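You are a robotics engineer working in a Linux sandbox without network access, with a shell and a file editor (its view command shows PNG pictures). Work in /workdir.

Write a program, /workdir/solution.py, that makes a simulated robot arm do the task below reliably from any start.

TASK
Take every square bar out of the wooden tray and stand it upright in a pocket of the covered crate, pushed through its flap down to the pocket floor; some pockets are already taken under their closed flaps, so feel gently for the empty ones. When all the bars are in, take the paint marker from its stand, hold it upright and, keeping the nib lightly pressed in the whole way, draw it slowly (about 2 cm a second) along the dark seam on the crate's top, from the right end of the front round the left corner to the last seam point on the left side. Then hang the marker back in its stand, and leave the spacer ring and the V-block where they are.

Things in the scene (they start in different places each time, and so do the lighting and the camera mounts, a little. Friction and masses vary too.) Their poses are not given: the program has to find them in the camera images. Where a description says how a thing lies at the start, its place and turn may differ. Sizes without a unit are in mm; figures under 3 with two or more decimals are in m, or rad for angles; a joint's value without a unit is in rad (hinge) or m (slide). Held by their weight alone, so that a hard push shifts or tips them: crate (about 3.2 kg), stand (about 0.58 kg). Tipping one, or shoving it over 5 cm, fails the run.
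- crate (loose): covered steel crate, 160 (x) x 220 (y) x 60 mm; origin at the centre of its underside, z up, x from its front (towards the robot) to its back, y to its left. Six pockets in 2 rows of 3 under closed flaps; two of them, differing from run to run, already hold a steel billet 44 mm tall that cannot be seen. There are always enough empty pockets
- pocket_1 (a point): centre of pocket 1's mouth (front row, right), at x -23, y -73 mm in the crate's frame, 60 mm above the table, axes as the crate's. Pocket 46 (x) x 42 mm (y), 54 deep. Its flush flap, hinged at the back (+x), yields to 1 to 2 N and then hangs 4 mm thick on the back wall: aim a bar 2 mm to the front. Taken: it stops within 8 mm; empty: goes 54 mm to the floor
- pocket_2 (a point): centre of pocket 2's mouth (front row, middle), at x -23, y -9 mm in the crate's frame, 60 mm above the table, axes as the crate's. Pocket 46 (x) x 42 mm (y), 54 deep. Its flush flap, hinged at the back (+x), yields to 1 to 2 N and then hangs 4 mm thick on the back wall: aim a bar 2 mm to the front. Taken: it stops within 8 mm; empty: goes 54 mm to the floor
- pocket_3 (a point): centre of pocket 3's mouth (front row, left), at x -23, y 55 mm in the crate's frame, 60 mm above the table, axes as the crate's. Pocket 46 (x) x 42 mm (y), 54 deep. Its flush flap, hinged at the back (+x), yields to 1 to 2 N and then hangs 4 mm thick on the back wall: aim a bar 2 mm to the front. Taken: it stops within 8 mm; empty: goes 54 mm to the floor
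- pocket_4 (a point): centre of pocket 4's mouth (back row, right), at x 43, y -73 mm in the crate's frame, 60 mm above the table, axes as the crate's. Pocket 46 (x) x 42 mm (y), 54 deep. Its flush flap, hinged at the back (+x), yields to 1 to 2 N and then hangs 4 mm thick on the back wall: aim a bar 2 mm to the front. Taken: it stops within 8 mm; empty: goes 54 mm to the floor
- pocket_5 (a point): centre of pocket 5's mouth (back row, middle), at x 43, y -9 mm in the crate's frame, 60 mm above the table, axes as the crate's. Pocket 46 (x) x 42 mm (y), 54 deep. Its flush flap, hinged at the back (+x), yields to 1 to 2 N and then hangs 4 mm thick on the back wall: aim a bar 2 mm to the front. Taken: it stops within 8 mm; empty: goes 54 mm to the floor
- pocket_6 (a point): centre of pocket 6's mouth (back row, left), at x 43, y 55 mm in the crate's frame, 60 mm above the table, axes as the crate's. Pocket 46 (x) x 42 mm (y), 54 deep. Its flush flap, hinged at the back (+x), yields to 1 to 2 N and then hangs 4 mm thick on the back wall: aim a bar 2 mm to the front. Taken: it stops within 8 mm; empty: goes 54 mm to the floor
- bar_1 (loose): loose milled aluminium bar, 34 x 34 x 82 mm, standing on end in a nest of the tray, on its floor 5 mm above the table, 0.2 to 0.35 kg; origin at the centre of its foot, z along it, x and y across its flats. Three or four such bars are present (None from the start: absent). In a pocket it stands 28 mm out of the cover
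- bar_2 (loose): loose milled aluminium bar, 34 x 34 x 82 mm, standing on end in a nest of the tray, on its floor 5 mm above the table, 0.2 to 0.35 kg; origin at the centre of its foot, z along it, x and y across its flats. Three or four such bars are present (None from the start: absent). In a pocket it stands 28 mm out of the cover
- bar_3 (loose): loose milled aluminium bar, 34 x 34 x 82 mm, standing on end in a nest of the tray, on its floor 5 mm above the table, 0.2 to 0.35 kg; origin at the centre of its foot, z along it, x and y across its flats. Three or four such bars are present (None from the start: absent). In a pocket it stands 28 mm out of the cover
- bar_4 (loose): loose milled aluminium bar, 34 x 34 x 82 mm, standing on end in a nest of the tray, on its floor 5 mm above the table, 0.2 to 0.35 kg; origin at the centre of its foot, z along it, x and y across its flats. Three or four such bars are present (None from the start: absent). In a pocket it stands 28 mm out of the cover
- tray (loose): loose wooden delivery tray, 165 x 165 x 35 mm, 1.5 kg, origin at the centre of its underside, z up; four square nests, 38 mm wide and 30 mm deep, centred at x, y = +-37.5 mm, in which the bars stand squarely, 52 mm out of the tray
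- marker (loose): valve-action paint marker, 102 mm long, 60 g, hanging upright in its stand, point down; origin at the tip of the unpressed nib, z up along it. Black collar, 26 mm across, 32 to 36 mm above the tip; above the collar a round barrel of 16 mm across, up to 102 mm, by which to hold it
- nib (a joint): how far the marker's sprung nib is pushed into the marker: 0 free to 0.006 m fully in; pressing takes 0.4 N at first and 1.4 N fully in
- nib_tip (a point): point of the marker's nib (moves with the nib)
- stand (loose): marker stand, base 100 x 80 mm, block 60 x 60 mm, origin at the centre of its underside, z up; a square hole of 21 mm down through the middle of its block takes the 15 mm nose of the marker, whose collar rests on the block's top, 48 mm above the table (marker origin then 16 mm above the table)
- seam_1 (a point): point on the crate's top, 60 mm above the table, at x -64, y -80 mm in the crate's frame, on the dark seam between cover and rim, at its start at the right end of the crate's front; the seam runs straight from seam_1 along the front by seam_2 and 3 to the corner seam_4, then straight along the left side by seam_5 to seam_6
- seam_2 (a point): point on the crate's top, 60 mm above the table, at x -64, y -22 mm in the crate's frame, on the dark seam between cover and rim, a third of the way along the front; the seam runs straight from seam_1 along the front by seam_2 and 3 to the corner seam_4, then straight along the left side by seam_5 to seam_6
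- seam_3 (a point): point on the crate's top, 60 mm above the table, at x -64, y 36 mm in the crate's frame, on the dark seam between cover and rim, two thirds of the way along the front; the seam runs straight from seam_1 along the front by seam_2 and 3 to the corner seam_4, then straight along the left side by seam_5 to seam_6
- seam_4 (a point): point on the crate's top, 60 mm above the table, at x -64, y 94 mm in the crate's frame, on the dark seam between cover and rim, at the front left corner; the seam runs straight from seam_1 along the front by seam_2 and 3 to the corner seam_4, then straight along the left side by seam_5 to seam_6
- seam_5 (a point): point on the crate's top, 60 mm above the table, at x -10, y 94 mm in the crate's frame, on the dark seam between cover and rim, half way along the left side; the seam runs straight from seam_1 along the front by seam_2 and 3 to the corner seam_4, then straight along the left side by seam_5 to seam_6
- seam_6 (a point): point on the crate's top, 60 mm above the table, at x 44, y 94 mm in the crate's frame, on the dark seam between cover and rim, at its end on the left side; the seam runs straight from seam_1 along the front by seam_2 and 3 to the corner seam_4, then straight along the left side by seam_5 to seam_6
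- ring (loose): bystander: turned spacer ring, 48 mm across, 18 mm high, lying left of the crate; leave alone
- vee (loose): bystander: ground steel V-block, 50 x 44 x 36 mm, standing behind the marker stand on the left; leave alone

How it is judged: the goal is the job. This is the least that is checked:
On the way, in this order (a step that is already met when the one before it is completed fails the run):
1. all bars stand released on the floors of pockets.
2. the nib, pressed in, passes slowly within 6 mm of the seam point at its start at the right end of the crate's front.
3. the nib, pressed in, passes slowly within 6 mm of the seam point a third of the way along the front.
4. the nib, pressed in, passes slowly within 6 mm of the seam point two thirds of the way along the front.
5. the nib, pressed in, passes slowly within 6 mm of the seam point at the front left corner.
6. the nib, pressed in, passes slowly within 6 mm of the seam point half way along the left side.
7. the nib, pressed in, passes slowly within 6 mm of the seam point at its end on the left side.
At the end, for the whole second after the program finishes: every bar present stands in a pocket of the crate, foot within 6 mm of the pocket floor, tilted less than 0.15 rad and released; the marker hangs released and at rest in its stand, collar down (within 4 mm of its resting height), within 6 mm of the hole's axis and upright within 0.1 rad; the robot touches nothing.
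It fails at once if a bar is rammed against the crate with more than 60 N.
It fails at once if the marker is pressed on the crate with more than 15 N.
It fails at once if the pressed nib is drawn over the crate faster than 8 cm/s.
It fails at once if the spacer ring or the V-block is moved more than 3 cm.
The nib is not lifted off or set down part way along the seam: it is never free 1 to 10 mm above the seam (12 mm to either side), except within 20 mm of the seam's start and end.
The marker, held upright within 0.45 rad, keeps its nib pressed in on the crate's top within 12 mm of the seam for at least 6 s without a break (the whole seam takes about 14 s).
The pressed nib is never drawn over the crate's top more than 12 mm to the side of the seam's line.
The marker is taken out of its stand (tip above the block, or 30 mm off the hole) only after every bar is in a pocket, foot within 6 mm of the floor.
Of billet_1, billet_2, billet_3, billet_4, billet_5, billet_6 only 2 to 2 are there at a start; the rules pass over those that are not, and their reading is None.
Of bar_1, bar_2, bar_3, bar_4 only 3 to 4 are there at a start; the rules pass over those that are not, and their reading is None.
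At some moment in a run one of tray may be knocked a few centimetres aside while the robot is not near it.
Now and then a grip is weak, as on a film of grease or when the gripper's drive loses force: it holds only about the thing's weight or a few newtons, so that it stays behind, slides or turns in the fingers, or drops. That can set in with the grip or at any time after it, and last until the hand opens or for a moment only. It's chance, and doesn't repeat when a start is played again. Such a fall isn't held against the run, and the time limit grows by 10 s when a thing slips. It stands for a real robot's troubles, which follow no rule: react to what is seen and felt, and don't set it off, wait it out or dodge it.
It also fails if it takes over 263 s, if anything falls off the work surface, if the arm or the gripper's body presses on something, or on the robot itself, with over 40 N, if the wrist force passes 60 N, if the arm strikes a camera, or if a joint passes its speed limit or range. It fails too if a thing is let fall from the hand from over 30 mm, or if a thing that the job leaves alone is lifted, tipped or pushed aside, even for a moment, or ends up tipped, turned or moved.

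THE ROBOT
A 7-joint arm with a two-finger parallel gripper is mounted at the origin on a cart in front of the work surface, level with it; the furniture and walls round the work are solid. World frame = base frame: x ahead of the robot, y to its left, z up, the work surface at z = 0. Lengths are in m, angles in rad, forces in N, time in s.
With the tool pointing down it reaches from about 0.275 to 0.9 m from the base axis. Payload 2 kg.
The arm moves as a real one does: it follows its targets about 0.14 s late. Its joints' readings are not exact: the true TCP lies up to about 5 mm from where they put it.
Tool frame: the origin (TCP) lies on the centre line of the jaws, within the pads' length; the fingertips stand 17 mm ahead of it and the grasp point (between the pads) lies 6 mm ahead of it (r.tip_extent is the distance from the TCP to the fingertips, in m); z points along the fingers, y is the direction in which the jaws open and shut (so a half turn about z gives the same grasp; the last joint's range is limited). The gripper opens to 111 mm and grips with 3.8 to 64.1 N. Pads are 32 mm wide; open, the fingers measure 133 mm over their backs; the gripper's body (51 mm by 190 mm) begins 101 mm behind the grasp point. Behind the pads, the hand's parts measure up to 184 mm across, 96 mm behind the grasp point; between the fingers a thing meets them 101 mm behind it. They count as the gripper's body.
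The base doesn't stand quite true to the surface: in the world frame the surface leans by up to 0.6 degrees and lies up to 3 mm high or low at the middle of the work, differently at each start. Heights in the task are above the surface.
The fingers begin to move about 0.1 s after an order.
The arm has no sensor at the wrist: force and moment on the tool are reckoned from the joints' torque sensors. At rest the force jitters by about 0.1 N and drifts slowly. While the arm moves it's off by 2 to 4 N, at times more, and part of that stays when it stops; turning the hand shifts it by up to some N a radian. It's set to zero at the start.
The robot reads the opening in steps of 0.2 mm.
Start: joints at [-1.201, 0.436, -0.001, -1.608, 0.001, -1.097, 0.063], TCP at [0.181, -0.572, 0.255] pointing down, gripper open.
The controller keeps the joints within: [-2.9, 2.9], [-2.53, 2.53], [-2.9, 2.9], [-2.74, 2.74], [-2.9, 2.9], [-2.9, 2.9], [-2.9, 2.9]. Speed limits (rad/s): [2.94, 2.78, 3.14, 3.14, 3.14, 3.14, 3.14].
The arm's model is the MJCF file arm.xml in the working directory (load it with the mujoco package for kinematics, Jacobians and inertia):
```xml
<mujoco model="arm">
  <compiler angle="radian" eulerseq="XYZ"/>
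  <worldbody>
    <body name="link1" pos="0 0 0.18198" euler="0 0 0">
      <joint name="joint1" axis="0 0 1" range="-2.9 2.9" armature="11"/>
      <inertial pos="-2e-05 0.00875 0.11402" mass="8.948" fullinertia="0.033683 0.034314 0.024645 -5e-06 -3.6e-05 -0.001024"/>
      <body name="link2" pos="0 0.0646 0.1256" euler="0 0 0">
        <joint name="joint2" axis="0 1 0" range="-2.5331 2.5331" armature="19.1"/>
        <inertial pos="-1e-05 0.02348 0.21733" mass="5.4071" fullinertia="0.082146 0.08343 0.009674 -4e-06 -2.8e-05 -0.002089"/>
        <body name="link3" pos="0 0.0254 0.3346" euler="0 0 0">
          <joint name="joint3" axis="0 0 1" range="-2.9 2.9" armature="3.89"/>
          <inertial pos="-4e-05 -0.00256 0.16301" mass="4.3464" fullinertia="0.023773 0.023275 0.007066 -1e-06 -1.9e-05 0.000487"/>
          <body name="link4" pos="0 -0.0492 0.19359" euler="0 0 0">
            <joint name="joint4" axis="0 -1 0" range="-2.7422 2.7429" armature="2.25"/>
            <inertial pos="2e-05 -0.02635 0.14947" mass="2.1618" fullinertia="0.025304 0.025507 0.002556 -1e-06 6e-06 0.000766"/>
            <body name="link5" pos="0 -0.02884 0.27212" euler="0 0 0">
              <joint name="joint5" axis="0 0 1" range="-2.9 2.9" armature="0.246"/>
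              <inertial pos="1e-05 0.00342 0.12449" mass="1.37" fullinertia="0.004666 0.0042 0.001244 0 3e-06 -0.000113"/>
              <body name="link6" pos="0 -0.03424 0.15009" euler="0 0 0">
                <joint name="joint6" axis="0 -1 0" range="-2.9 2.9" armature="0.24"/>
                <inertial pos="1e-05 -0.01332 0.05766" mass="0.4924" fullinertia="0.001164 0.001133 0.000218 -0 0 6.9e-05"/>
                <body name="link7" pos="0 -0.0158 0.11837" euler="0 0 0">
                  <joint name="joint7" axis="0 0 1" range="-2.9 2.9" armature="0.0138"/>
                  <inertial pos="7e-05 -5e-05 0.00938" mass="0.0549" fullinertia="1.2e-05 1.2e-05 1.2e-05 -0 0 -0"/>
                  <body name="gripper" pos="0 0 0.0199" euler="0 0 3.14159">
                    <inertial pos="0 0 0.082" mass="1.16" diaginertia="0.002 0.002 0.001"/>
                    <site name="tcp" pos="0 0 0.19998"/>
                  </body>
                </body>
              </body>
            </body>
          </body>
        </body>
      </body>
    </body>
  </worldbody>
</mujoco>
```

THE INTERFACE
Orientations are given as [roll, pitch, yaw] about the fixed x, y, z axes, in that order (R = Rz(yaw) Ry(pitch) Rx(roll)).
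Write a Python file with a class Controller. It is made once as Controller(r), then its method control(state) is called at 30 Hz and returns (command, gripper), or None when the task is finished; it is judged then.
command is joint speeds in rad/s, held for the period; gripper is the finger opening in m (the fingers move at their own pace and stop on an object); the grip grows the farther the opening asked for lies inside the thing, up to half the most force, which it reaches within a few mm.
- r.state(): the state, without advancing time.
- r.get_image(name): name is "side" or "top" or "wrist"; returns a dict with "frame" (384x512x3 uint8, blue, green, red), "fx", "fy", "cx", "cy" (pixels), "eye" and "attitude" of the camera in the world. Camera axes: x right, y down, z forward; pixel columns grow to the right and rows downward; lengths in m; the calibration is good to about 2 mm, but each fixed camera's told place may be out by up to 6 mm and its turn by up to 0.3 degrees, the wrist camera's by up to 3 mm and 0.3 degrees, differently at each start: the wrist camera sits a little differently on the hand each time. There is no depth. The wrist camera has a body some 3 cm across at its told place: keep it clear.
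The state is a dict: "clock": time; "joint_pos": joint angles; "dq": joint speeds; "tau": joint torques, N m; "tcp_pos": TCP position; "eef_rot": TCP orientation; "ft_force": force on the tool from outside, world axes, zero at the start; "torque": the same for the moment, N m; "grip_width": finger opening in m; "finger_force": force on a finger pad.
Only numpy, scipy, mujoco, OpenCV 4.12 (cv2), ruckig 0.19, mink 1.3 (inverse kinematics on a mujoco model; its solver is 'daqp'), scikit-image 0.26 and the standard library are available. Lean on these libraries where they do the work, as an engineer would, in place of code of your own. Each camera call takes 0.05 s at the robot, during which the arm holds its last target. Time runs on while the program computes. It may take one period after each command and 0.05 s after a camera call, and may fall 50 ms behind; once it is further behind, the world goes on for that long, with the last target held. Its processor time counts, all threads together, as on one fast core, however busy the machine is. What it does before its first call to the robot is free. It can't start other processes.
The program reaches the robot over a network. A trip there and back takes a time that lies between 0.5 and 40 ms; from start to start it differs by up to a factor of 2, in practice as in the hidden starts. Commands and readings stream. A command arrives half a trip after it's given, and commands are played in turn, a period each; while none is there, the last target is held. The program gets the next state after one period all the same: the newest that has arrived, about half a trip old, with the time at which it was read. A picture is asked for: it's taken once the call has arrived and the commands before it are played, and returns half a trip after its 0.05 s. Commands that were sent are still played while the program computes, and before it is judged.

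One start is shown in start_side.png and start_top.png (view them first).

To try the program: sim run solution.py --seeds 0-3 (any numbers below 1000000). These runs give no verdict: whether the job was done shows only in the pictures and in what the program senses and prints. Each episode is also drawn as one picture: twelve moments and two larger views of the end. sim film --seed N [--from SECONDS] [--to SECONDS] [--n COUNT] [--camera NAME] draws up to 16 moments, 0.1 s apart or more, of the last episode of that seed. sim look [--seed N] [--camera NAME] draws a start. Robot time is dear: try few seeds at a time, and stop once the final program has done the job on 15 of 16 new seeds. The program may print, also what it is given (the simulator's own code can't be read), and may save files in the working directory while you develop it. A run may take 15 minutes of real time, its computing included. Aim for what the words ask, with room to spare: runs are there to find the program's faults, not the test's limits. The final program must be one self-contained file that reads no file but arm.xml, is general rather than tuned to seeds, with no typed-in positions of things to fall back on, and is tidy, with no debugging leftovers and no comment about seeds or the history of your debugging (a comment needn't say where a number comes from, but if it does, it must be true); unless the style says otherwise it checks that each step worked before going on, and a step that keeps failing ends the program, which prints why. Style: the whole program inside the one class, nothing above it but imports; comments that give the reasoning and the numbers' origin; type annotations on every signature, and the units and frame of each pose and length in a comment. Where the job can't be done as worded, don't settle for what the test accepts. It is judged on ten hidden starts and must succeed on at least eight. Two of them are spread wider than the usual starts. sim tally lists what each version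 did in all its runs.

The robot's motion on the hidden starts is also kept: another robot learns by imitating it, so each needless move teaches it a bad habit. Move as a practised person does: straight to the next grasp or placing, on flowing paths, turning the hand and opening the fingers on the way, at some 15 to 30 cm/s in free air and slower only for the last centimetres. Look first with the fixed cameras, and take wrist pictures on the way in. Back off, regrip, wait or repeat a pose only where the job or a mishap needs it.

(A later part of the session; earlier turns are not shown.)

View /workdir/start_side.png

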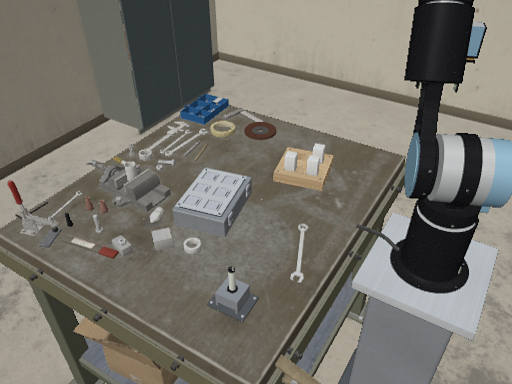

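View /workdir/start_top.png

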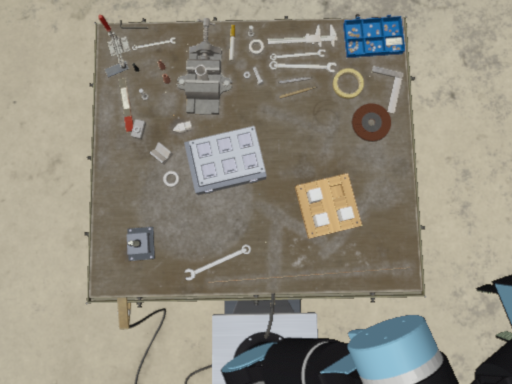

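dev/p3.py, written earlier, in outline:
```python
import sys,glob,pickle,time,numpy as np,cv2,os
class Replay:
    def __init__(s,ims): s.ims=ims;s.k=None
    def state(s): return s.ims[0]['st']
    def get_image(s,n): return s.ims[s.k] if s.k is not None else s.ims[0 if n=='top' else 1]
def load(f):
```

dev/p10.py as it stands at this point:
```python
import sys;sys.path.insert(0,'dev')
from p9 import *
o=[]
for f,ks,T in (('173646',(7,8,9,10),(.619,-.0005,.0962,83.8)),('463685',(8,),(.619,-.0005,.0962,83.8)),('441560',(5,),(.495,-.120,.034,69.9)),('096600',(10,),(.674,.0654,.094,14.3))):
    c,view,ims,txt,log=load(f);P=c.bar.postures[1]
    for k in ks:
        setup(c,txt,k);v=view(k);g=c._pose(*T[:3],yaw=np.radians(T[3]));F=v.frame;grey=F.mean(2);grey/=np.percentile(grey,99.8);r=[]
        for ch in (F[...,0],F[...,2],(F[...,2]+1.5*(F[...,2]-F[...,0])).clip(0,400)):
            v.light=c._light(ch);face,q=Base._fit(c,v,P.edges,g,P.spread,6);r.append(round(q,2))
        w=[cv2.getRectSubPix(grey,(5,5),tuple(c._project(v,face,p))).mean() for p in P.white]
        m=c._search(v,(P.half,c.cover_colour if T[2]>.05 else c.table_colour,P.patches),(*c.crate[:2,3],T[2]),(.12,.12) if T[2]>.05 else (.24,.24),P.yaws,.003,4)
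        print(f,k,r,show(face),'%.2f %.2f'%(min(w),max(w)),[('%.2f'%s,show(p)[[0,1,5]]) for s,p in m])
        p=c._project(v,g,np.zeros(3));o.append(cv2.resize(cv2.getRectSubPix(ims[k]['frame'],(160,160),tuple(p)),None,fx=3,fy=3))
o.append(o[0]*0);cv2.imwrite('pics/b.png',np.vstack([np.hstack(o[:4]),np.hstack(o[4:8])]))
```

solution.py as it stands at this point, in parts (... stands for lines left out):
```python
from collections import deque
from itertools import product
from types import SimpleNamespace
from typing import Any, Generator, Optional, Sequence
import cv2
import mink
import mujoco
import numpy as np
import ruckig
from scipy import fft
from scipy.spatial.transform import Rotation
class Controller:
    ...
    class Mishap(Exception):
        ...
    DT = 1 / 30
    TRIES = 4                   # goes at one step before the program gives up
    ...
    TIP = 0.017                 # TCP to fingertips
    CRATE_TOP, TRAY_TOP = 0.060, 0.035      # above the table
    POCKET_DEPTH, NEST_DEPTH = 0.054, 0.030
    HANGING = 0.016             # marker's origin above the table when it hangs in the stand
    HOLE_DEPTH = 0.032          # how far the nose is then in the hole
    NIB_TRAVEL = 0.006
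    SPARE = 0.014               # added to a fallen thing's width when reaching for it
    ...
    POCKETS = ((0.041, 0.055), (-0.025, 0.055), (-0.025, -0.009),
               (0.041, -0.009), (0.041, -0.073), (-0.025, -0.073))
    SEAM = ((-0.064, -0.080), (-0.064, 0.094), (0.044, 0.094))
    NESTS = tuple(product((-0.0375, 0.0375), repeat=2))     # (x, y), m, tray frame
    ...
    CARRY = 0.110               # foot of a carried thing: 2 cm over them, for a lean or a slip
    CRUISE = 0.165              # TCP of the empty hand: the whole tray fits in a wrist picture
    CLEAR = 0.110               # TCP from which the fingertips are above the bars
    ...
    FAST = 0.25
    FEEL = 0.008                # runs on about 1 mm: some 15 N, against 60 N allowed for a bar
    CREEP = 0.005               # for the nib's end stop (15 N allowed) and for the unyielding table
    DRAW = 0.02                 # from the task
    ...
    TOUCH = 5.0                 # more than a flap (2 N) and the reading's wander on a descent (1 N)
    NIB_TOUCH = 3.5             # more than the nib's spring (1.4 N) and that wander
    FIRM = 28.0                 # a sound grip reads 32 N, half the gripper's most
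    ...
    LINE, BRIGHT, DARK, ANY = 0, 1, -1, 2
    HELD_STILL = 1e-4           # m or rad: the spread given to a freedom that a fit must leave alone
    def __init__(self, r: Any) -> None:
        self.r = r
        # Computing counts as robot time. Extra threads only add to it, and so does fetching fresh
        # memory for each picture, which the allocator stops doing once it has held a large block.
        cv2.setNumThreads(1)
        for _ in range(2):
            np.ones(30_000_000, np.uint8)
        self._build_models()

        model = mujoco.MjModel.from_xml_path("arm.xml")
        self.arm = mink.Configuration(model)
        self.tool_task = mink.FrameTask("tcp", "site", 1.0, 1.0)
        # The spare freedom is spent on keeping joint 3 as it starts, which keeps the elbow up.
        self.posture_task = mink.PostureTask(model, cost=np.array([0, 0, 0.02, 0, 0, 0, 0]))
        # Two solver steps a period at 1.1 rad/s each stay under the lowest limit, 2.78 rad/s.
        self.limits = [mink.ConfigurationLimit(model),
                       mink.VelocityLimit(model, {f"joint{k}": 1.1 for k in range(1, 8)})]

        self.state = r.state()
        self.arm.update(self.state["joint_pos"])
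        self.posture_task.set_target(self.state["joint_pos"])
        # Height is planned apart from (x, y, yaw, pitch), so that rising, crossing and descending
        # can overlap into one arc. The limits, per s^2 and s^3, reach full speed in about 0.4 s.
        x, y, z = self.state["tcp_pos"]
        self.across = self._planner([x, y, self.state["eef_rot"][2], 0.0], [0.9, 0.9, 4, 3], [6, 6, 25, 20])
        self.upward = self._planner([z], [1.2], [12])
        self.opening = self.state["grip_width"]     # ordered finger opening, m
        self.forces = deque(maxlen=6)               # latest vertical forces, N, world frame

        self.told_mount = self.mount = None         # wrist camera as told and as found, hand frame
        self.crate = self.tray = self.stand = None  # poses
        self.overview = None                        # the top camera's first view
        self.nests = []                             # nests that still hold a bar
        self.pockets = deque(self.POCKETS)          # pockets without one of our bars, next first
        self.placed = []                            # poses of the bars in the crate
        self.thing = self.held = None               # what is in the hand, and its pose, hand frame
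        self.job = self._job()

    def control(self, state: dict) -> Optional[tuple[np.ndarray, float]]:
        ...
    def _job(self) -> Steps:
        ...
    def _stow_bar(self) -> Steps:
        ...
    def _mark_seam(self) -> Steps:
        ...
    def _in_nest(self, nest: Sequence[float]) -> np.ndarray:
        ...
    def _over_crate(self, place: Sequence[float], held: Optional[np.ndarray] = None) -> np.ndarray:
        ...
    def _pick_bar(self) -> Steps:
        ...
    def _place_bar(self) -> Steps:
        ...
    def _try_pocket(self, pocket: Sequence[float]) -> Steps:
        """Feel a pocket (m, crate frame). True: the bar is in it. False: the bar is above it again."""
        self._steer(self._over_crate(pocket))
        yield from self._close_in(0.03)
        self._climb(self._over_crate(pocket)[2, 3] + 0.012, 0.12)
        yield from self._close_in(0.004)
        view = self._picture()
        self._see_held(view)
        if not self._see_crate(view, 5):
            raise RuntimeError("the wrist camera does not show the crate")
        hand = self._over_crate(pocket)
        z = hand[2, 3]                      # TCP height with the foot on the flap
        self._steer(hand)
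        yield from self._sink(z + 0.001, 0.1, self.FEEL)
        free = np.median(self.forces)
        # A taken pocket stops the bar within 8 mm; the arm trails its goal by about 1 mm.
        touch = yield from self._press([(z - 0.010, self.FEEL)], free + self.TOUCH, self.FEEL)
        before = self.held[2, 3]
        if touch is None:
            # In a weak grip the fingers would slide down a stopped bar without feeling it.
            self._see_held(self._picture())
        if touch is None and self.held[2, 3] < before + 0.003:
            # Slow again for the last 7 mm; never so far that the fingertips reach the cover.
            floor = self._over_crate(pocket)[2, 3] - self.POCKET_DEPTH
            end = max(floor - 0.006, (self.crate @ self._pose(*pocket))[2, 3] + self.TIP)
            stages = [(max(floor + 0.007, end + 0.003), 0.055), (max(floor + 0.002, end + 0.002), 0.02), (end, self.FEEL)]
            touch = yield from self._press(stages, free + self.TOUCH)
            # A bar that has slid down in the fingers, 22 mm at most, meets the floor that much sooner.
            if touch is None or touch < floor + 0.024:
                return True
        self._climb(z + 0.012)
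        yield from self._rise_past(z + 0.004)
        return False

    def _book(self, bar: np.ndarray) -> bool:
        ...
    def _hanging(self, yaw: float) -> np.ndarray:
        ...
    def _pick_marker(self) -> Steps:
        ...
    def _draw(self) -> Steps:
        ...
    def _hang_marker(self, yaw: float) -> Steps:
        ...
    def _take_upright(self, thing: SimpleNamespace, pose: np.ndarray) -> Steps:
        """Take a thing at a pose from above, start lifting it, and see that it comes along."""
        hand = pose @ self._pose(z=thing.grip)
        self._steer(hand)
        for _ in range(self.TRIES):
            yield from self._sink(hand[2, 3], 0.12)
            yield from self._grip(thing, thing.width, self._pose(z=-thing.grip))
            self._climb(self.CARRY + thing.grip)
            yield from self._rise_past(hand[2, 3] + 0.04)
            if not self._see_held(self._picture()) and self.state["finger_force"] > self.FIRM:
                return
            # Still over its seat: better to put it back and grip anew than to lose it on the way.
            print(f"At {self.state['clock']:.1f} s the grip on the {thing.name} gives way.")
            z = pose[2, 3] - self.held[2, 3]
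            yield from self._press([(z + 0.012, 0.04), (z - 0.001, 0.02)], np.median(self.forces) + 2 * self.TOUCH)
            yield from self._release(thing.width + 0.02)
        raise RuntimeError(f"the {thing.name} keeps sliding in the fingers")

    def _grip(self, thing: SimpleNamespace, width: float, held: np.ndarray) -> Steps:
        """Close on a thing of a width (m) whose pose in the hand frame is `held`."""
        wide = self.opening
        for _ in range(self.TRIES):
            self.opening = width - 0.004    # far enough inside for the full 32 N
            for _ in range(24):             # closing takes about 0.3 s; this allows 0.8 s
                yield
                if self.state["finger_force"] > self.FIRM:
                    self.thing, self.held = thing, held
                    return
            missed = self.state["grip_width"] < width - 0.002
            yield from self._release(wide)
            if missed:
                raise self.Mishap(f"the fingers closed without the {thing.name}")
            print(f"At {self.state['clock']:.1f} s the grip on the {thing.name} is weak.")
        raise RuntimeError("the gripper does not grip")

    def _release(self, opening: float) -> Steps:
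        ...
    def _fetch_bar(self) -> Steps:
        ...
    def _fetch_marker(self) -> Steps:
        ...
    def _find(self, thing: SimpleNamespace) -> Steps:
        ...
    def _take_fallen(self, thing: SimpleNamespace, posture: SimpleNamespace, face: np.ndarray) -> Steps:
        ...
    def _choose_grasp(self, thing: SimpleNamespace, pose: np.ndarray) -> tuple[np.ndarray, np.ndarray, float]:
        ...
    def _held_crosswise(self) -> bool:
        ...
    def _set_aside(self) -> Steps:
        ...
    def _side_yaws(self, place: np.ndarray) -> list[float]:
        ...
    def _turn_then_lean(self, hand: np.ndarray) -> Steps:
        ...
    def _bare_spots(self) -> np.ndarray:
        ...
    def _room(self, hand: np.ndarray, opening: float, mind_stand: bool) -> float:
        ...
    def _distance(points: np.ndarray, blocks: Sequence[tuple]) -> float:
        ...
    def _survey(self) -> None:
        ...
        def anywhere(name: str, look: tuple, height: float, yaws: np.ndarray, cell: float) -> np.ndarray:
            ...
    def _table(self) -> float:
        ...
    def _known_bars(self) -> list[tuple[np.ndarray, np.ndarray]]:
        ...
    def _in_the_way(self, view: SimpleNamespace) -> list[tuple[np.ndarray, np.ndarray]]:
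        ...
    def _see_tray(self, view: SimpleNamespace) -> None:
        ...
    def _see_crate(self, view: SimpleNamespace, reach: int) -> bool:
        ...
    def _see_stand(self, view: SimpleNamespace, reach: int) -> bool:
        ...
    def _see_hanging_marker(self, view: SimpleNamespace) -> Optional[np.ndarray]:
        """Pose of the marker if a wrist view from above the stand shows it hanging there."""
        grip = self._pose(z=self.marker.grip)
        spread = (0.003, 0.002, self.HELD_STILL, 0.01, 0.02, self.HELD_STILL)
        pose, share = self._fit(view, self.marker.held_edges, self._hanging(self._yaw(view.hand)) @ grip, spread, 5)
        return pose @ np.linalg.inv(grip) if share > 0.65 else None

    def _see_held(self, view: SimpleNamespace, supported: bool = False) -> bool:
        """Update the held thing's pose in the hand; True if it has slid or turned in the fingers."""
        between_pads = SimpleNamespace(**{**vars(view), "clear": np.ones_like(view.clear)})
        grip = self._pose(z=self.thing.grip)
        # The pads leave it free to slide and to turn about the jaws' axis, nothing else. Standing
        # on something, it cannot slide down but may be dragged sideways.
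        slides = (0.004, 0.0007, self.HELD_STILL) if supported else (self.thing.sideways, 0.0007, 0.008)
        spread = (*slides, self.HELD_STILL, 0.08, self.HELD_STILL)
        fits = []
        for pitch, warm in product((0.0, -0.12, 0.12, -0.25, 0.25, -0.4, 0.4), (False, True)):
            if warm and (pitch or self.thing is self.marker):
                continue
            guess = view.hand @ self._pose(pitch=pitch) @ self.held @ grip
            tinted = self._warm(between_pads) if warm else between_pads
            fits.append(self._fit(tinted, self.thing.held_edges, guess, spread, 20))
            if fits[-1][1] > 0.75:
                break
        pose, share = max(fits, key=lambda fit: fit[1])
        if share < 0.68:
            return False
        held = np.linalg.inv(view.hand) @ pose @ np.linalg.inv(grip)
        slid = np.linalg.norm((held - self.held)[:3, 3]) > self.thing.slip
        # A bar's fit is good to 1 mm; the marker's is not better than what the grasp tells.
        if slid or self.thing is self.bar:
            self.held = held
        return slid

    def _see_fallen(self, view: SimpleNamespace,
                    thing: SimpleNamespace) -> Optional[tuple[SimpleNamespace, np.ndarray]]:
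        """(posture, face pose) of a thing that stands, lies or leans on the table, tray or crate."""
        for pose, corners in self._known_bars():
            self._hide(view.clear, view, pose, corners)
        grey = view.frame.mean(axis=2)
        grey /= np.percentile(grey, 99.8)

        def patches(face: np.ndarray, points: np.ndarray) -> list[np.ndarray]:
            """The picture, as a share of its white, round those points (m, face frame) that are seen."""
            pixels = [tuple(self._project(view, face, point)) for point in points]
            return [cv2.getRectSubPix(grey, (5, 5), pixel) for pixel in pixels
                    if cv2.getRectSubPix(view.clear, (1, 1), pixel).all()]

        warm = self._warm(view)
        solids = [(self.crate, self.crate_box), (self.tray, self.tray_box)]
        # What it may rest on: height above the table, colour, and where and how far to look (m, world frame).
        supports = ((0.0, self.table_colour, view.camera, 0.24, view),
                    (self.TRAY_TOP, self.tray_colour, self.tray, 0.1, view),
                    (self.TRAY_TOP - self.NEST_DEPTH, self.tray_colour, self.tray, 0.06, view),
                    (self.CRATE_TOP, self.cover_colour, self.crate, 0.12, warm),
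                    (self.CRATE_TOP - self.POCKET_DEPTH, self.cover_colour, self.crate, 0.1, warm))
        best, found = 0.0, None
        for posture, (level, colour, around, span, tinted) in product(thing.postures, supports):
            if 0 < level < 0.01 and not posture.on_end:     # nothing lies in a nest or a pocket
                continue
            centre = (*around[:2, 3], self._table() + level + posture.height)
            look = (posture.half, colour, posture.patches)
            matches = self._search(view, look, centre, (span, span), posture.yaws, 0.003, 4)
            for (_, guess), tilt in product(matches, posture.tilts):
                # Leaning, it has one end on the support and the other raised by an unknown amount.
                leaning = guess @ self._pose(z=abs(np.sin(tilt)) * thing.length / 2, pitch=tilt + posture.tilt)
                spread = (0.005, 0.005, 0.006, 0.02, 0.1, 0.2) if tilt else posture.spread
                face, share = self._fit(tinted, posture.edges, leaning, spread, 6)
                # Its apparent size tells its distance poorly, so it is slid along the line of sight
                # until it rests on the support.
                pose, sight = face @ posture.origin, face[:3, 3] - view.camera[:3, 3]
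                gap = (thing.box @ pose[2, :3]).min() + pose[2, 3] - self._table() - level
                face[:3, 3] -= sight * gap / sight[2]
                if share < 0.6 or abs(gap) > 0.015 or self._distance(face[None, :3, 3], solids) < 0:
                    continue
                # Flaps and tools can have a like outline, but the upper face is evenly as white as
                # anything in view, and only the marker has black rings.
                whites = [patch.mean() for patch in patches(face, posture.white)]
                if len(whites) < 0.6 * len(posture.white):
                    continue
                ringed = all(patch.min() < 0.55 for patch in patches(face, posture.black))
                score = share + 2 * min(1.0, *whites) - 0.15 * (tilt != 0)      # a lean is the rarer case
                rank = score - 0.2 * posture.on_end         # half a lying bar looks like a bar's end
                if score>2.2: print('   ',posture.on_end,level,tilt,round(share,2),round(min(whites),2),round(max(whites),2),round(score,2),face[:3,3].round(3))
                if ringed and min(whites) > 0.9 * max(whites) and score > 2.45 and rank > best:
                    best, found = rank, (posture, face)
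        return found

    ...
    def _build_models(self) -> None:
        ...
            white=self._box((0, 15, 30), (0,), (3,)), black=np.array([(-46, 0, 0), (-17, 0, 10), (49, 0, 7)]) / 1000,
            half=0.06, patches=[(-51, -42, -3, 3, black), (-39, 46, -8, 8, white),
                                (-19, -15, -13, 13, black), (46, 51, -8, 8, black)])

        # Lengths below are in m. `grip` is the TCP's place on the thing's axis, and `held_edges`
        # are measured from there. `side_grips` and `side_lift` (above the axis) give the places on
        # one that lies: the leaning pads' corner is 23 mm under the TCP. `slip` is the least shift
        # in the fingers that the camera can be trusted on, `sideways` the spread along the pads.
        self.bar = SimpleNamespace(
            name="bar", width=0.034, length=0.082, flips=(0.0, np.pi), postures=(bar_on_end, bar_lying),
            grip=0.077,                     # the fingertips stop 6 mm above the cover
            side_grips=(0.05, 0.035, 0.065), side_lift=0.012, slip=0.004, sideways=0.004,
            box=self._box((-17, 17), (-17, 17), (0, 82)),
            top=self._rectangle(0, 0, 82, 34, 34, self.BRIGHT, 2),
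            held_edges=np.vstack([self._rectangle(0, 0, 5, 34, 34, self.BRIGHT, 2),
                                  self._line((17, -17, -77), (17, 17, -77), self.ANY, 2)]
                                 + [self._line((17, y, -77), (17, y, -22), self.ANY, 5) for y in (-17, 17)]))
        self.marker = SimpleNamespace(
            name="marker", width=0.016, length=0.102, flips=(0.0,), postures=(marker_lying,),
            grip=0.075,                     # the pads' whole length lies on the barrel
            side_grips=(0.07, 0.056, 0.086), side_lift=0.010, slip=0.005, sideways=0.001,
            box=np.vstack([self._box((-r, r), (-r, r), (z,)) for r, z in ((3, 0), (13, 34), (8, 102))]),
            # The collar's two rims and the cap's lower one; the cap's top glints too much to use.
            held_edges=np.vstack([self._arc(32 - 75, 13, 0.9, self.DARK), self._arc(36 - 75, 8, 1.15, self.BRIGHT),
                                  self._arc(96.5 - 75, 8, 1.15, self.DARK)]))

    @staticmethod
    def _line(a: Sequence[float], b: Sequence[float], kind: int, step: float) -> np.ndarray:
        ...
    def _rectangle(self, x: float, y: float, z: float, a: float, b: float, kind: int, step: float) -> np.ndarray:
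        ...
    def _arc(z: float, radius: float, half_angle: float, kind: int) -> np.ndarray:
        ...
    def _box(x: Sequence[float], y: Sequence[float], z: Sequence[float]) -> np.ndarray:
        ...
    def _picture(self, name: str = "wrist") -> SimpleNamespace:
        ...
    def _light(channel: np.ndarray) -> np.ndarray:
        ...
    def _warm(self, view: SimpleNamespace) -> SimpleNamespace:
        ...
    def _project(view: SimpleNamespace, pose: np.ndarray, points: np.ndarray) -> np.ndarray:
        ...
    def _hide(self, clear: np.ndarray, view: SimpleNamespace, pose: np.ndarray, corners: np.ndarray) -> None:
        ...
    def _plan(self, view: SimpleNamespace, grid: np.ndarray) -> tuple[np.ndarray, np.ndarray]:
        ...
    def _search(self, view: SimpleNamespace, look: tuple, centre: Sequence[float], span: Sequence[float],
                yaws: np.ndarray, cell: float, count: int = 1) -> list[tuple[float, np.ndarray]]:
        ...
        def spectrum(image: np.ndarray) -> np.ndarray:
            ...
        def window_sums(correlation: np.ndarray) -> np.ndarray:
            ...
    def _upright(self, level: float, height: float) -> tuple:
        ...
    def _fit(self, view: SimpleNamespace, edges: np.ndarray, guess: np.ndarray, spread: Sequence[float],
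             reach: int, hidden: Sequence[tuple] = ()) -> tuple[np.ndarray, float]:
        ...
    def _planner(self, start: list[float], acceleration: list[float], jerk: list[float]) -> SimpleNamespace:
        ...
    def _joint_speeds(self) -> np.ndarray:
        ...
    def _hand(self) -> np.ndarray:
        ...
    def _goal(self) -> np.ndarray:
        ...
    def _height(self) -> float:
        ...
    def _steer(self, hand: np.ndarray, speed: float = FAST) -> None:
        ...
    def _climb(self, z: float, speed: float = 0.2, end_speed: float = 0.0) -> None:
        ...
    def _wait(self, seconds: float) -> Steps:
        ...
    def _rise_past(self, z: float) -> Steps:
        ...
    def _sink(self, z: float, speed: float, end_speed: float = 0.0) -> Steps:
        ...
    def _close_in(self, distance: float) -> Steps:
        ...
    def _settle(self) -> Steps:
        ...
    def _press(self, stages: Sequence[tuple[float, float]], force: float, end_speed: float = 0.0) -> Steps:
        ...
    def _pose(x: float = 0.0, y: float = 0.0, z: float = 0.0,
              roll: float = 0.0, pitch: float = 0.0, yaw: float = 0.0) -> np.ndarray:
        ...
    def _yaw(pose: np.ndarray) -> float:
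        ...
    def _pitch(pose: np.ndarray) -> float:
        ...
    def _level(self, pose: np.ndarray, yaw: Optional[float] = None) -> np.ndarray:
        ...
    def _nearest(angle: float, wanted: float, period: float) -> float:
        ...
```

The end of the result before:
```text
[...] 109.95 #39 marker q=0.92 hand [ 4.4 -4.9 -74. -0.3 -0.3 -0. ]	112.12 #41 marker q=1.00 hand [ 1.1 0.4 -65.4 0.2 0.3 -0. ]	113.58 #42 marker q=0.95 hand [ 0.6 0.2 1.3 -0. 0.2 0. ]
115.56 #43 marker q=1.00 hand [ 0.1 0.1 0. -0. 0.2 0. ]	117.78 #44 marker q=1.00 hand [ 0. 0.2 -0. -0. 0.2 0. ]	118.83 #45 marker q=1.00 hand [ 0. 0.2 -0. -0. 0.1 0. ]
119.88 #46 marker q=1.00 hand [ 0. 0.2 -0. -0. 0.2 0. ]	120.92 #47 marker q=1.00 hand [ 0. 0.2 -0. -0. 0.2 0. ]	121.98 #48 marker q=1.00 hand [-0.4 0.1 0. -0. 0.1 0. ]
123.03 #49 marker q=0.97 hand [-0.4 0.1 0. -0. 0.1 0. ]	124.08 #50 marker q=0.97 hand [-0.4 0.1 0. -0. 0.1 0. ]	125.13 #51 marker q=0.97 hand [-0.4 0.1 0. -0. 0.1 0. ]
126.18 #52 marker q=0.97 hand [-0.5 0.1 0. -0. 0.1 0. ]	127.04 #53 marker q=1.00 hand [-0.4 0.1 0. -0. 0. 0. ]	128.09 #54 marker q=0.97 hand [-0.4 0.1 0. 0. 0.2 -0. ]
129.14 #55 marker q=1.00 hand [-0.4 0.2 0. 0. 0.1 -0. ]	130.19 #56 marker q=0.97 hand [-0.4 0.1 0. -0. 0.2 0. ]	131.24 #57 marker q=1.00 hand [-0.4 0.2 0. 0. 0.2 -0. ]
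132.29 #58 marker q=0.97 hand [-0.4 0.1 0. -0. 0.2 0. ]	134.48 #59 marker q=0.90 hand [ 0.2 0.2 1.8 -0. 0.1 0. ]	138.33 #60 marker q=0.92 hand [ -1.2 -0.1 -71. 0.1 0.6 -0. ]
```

```bash
cd /workdir && python - <<'E'
exec(open('dev/ed.py').read())
between('    def _see_held(self','    def _see_fallen(','''    def _see_held(self, view: SimpleNamespace, supported: bool = False) -> bool:
        """Update the held thing's pose in the hand; True if it has slid or turned in the fingers."""
        held = self._fit_held(view, supported)
        if held is None:
            return False
        slid = np.linalg.norm((held - self.held)[:3, 3]) > self.thing.slip
        # A bar's fit is good to 1 mm; the marker's is not better than what the grasp tells.
        if slid or self.thing is self.bar:
            self.held = held
        return slid

    def _fit_held(self, view: SimpleNamespace, supported: bool = False) -> Optional[np.ndarray]:
        """The held thing's pose, hand frame, if a wrist view shows it beyond doubt."""
        plain = SimpleNamespace(**{**vars(view), "clear": np.ones_like(view.clear)})    # it is between the pads
        grip = self._pose(z=self.thing.grip)
        # The pads leave it free to slide and to turn about the jaws' axis, nothing else. Standing
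        # on something, it cannot slide down but may be dragged sideways.
        slides = (0.004, 0.0007, self.HELD_STILL) if supported else (self.thing.sideways, 0.0007, 0.008)
        spread = (*slides, self.HELD_STILL, 0.08, self.HELD_STILL)
        # A bar's top, or the marker's collar, has two thirds of the edge points but does not tell
        # the turn, so more than that must agree, and clearly more before a turn is believed.
        tries = [(0.0, False, 0.72), (0.0, True, 0.72)] + [(turn, False, 0.85) for turn in self.thing.turns]
        for turn, warm, needed in tries:
            guess = view.hand @ self._pose(pitch=turn) @ self.held @ grip
            pose, share = self._fit(self._warm(plain) if warm else plain, self.thing.held_edges, guess, spread, 20)
            if share > needed:
                return self._pose(z=0.0 if supported else -self.misread) @ np.linalg.inv(view.hand) @ pose @ np.linalg.inv(grip)
        return None

''')
rep('''                return self._pose(z=0.0 if supported else -self.misread) @ np.linalg.inv(view.hand) @ pose @ np.linalg.inv(grip)
''','''                held = np.linalg.inv(view.hand) @ pose @ np.linalg.inv(grip)
                return held if supported else self._pose(z=-self.misread) @ held
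''')
rep('''        before = self.held[2, 3]
        if touch is None:
            # In a weak grip the fingers would slide down a stopped bar without feeling it.
            self._see_held(self._picture())
        if touch is None and self.held[2, 3] < before + 0.003:
            # Slow again for the last 7 mm; never so far that the fingertips reach the cover.
            floor = self._over_crate(pocket)[2, 3] - self.POCKET_DEPTH
            end = max(floor - 0.006, (self.crate @ self._pose(*pocket))[2, 3] + self.TIP)
            stages = [(max(floor + 0.007, end + 0.003), 0.055), (max(floor + 0.002, end + 0.002), 0.02), (end, self.FEEL)]
''','''        # In a weak grip the fingers would slide down a stopped bar without feeling it.
        seen = self._fit_held(self._picture()) if touch is None else None
        if seen is not None and seen[2, 3] > self.held[2, 3] + 0.003:
            self.held = seen
        elif touch is None:
            # Slow again for the last 7 mm; never so far that the fingertips reach the cover.
            floor = z - self.POCKET_DEPTH
            end = max(floor - 0.006, (self.crate @ self._pose(*pocket))[2, 3] + self.TIP)
            stages = [(max(floor + 0.007, end + 0.003), 0.055), (max(floor, end) + 0.002, 0.02), (end, self.FEEL)]
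''')
rep('''            yield from self._grip(thing, thing.width, self._pose(z=-thing.grip))
''','''            yield from self._grip(thing, thing.width, self._pose(z=-thing.grip))
            # The marker's rings tell its height up to 4 mm wrong, alike all through one grip.
            seen = self._fit_held(self._picture()) if thing is self.marker else None
            if seen is not None:
                self.misread = seen[2, 3] - self.held[2, 3]
''')
rep('''                    self.thing, self.held = thing, held
''','''                    self.thing, self.held, self.misread = thing, held, 0.0
''')
rep('''        self.job = self._job()
''','''        self.misread = 0.0                          # how much too high the camera shows it, m, hand frame
        self.job = self._job()
''')
rep('''            side_grips=(0.05, 0.035, 0.065), side_lift=0.012, slip=0.004, sideways=0.004,
''','''            side_grips=(0.05, 0.035, 0.065), side_lift=0.012, slip=0.004, sideways=0.004,
            turns=(-0.06, 0.06, -0.12, 0.12),       # at 0.25 its top would hide its other edges
''')
rep('''            side_grips=(0.07, 0.056, 0.086), side_lift=0.010, slip=0.005, sideways=0.001,
''','''            side_grips=(0.07, 0.056, 0.086), side_lift=0.010, slip=0.004, sideways=0.001,
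            turns=(-0.12, 0.12, -0.25, 0.25, -0.4, 0.4),
''')
rep('''        # in the fingers that the camera can be trusted on, `sideways` the spread along the pads.
''','''        # in the fingers that the camera can be trusted on, `sideways` the spread along the pads,
        # and `turns` (rad, about the jaws' axis) are tried if it is not seen as it was.
''')
save()
E
cat > dev/p10.py <<'E'
import sys;sys.path.insert(0,'dev')
from p3 import *
for f in sorted(glob.glob('data/r_*')):
    f=f[7:-4]
    c,view,ims,txt,log=load(f);D=[];miss=0;M=[]
    for k,im in enumerate(ims):
        h=im['held']
        if h is None or not isinstance(h,np.ndarray) or h.shape!=(4,4) or h[2,2]<.99: continue
        w=im['st']['grip_width'];c.thing=c.bar if w>.025 else c.marker;c.held=h;c.misread=0
        o=c._fit_held(view(k))
        if o is None: miss+=1;continue
        (D if c.thing is c.bar else M).append(show(o)[[0,2,4]]-show(h)[[0,2,4]])
    print(f,len(D),'miss',miss,'bar',abs(np.array(D)).max(0) if D else '', 'marker z',np.array(M)[[0,1,-1],1] if len(M)>1 else '')
E
python dev/p10.py
```

```text
216210670 4 miss 0 bar [1.3 0.6 0.1] marker z 
216373104 7 miss 0 bar [1.1 0.6 0.3] marker z [1.1 0.6 1.1]
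216385269 8 miss 0 bar [1.8 5.5 0.5] marker z [1.5 1.5 1.7]
216622741 7 miss 0 bar [0.9 0.7 0.2] marker z [1.5 1.5 2.3]
216624622 8 miss 0 bar [1.7 0.9 0.9] marker z [0.3 0.  0.5]
216625642 6 miss 0 bar [1.1 1.4 0.9] marker z [2.1 2.  2. ]
216627547 7 miss 0 bar [1.5 0.8 0.1] marker z [-0.7 -0.5 -0.3]
216721437 9 miss 0 bar [0.5 1.3 0.5] marker z [0.9 0.8 1.1]
216725808 8 miss 0 bar [1.1 0.8 0.1] marker z [0.9 0.4 0.7]
216728155 8 miss 0 bar [1.  0.4 0.6] marker z [ 0.2 -0.9 -0.2]
216731215 10 miss 0 bar [0.9 1.2 0.3] marker z [1.7 1.7 1.8]
217096600 0 miss 0 bar  marker z 
217834442 17 miss 0 bar [5.  4.7 2.8] marker z [ 0.1 -0.  -0.4]
218463685 3 miss 0 bar [2.3 1.2 1.7] marker z 
218507811 6 miss 1 bar [5.4 4.5 2.1] marker z 
219173646 3 miss 3 bar [2.3 1.2 1.7] marker z 
219298996 8 miss 2 bar [1.1 1.4 1. ] marker z 
219441560 16 miss 5 bar [2.5 2.1 0.8] marker z [-1.2 -1.9 -9.6]
220511792 20 miss 0 bar [2.4 4.2 1.7] marker z [0.2 0.6 0.8]
220602610 20 miss 2 bar [2.5 2.5 1.4] marker z [-1.7 -1.9 -1.5]
220986508 18 miss 1 bar [3.2 3.8 1.7] marker z 
221018570 13 miss 1 bar [2.8 3.7 2. ] marker z [1.4 1.3 1.8]
221356516 7 miss 1 bar [2.4 1.6 1.3] marker z 
221436310 12 miss 0 bar [2.6 1.4 1.6] marker z [-1.7 -2.6 -2.5]
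221440611 12 miss 0 bar [1.6 0.7 1.2] marker z [-0.1 -0.4 -0.8]
221469292 17 miss 0 bar [1.2 0.7 0.8] marker z [-3.2 -4.  -4.4]
```

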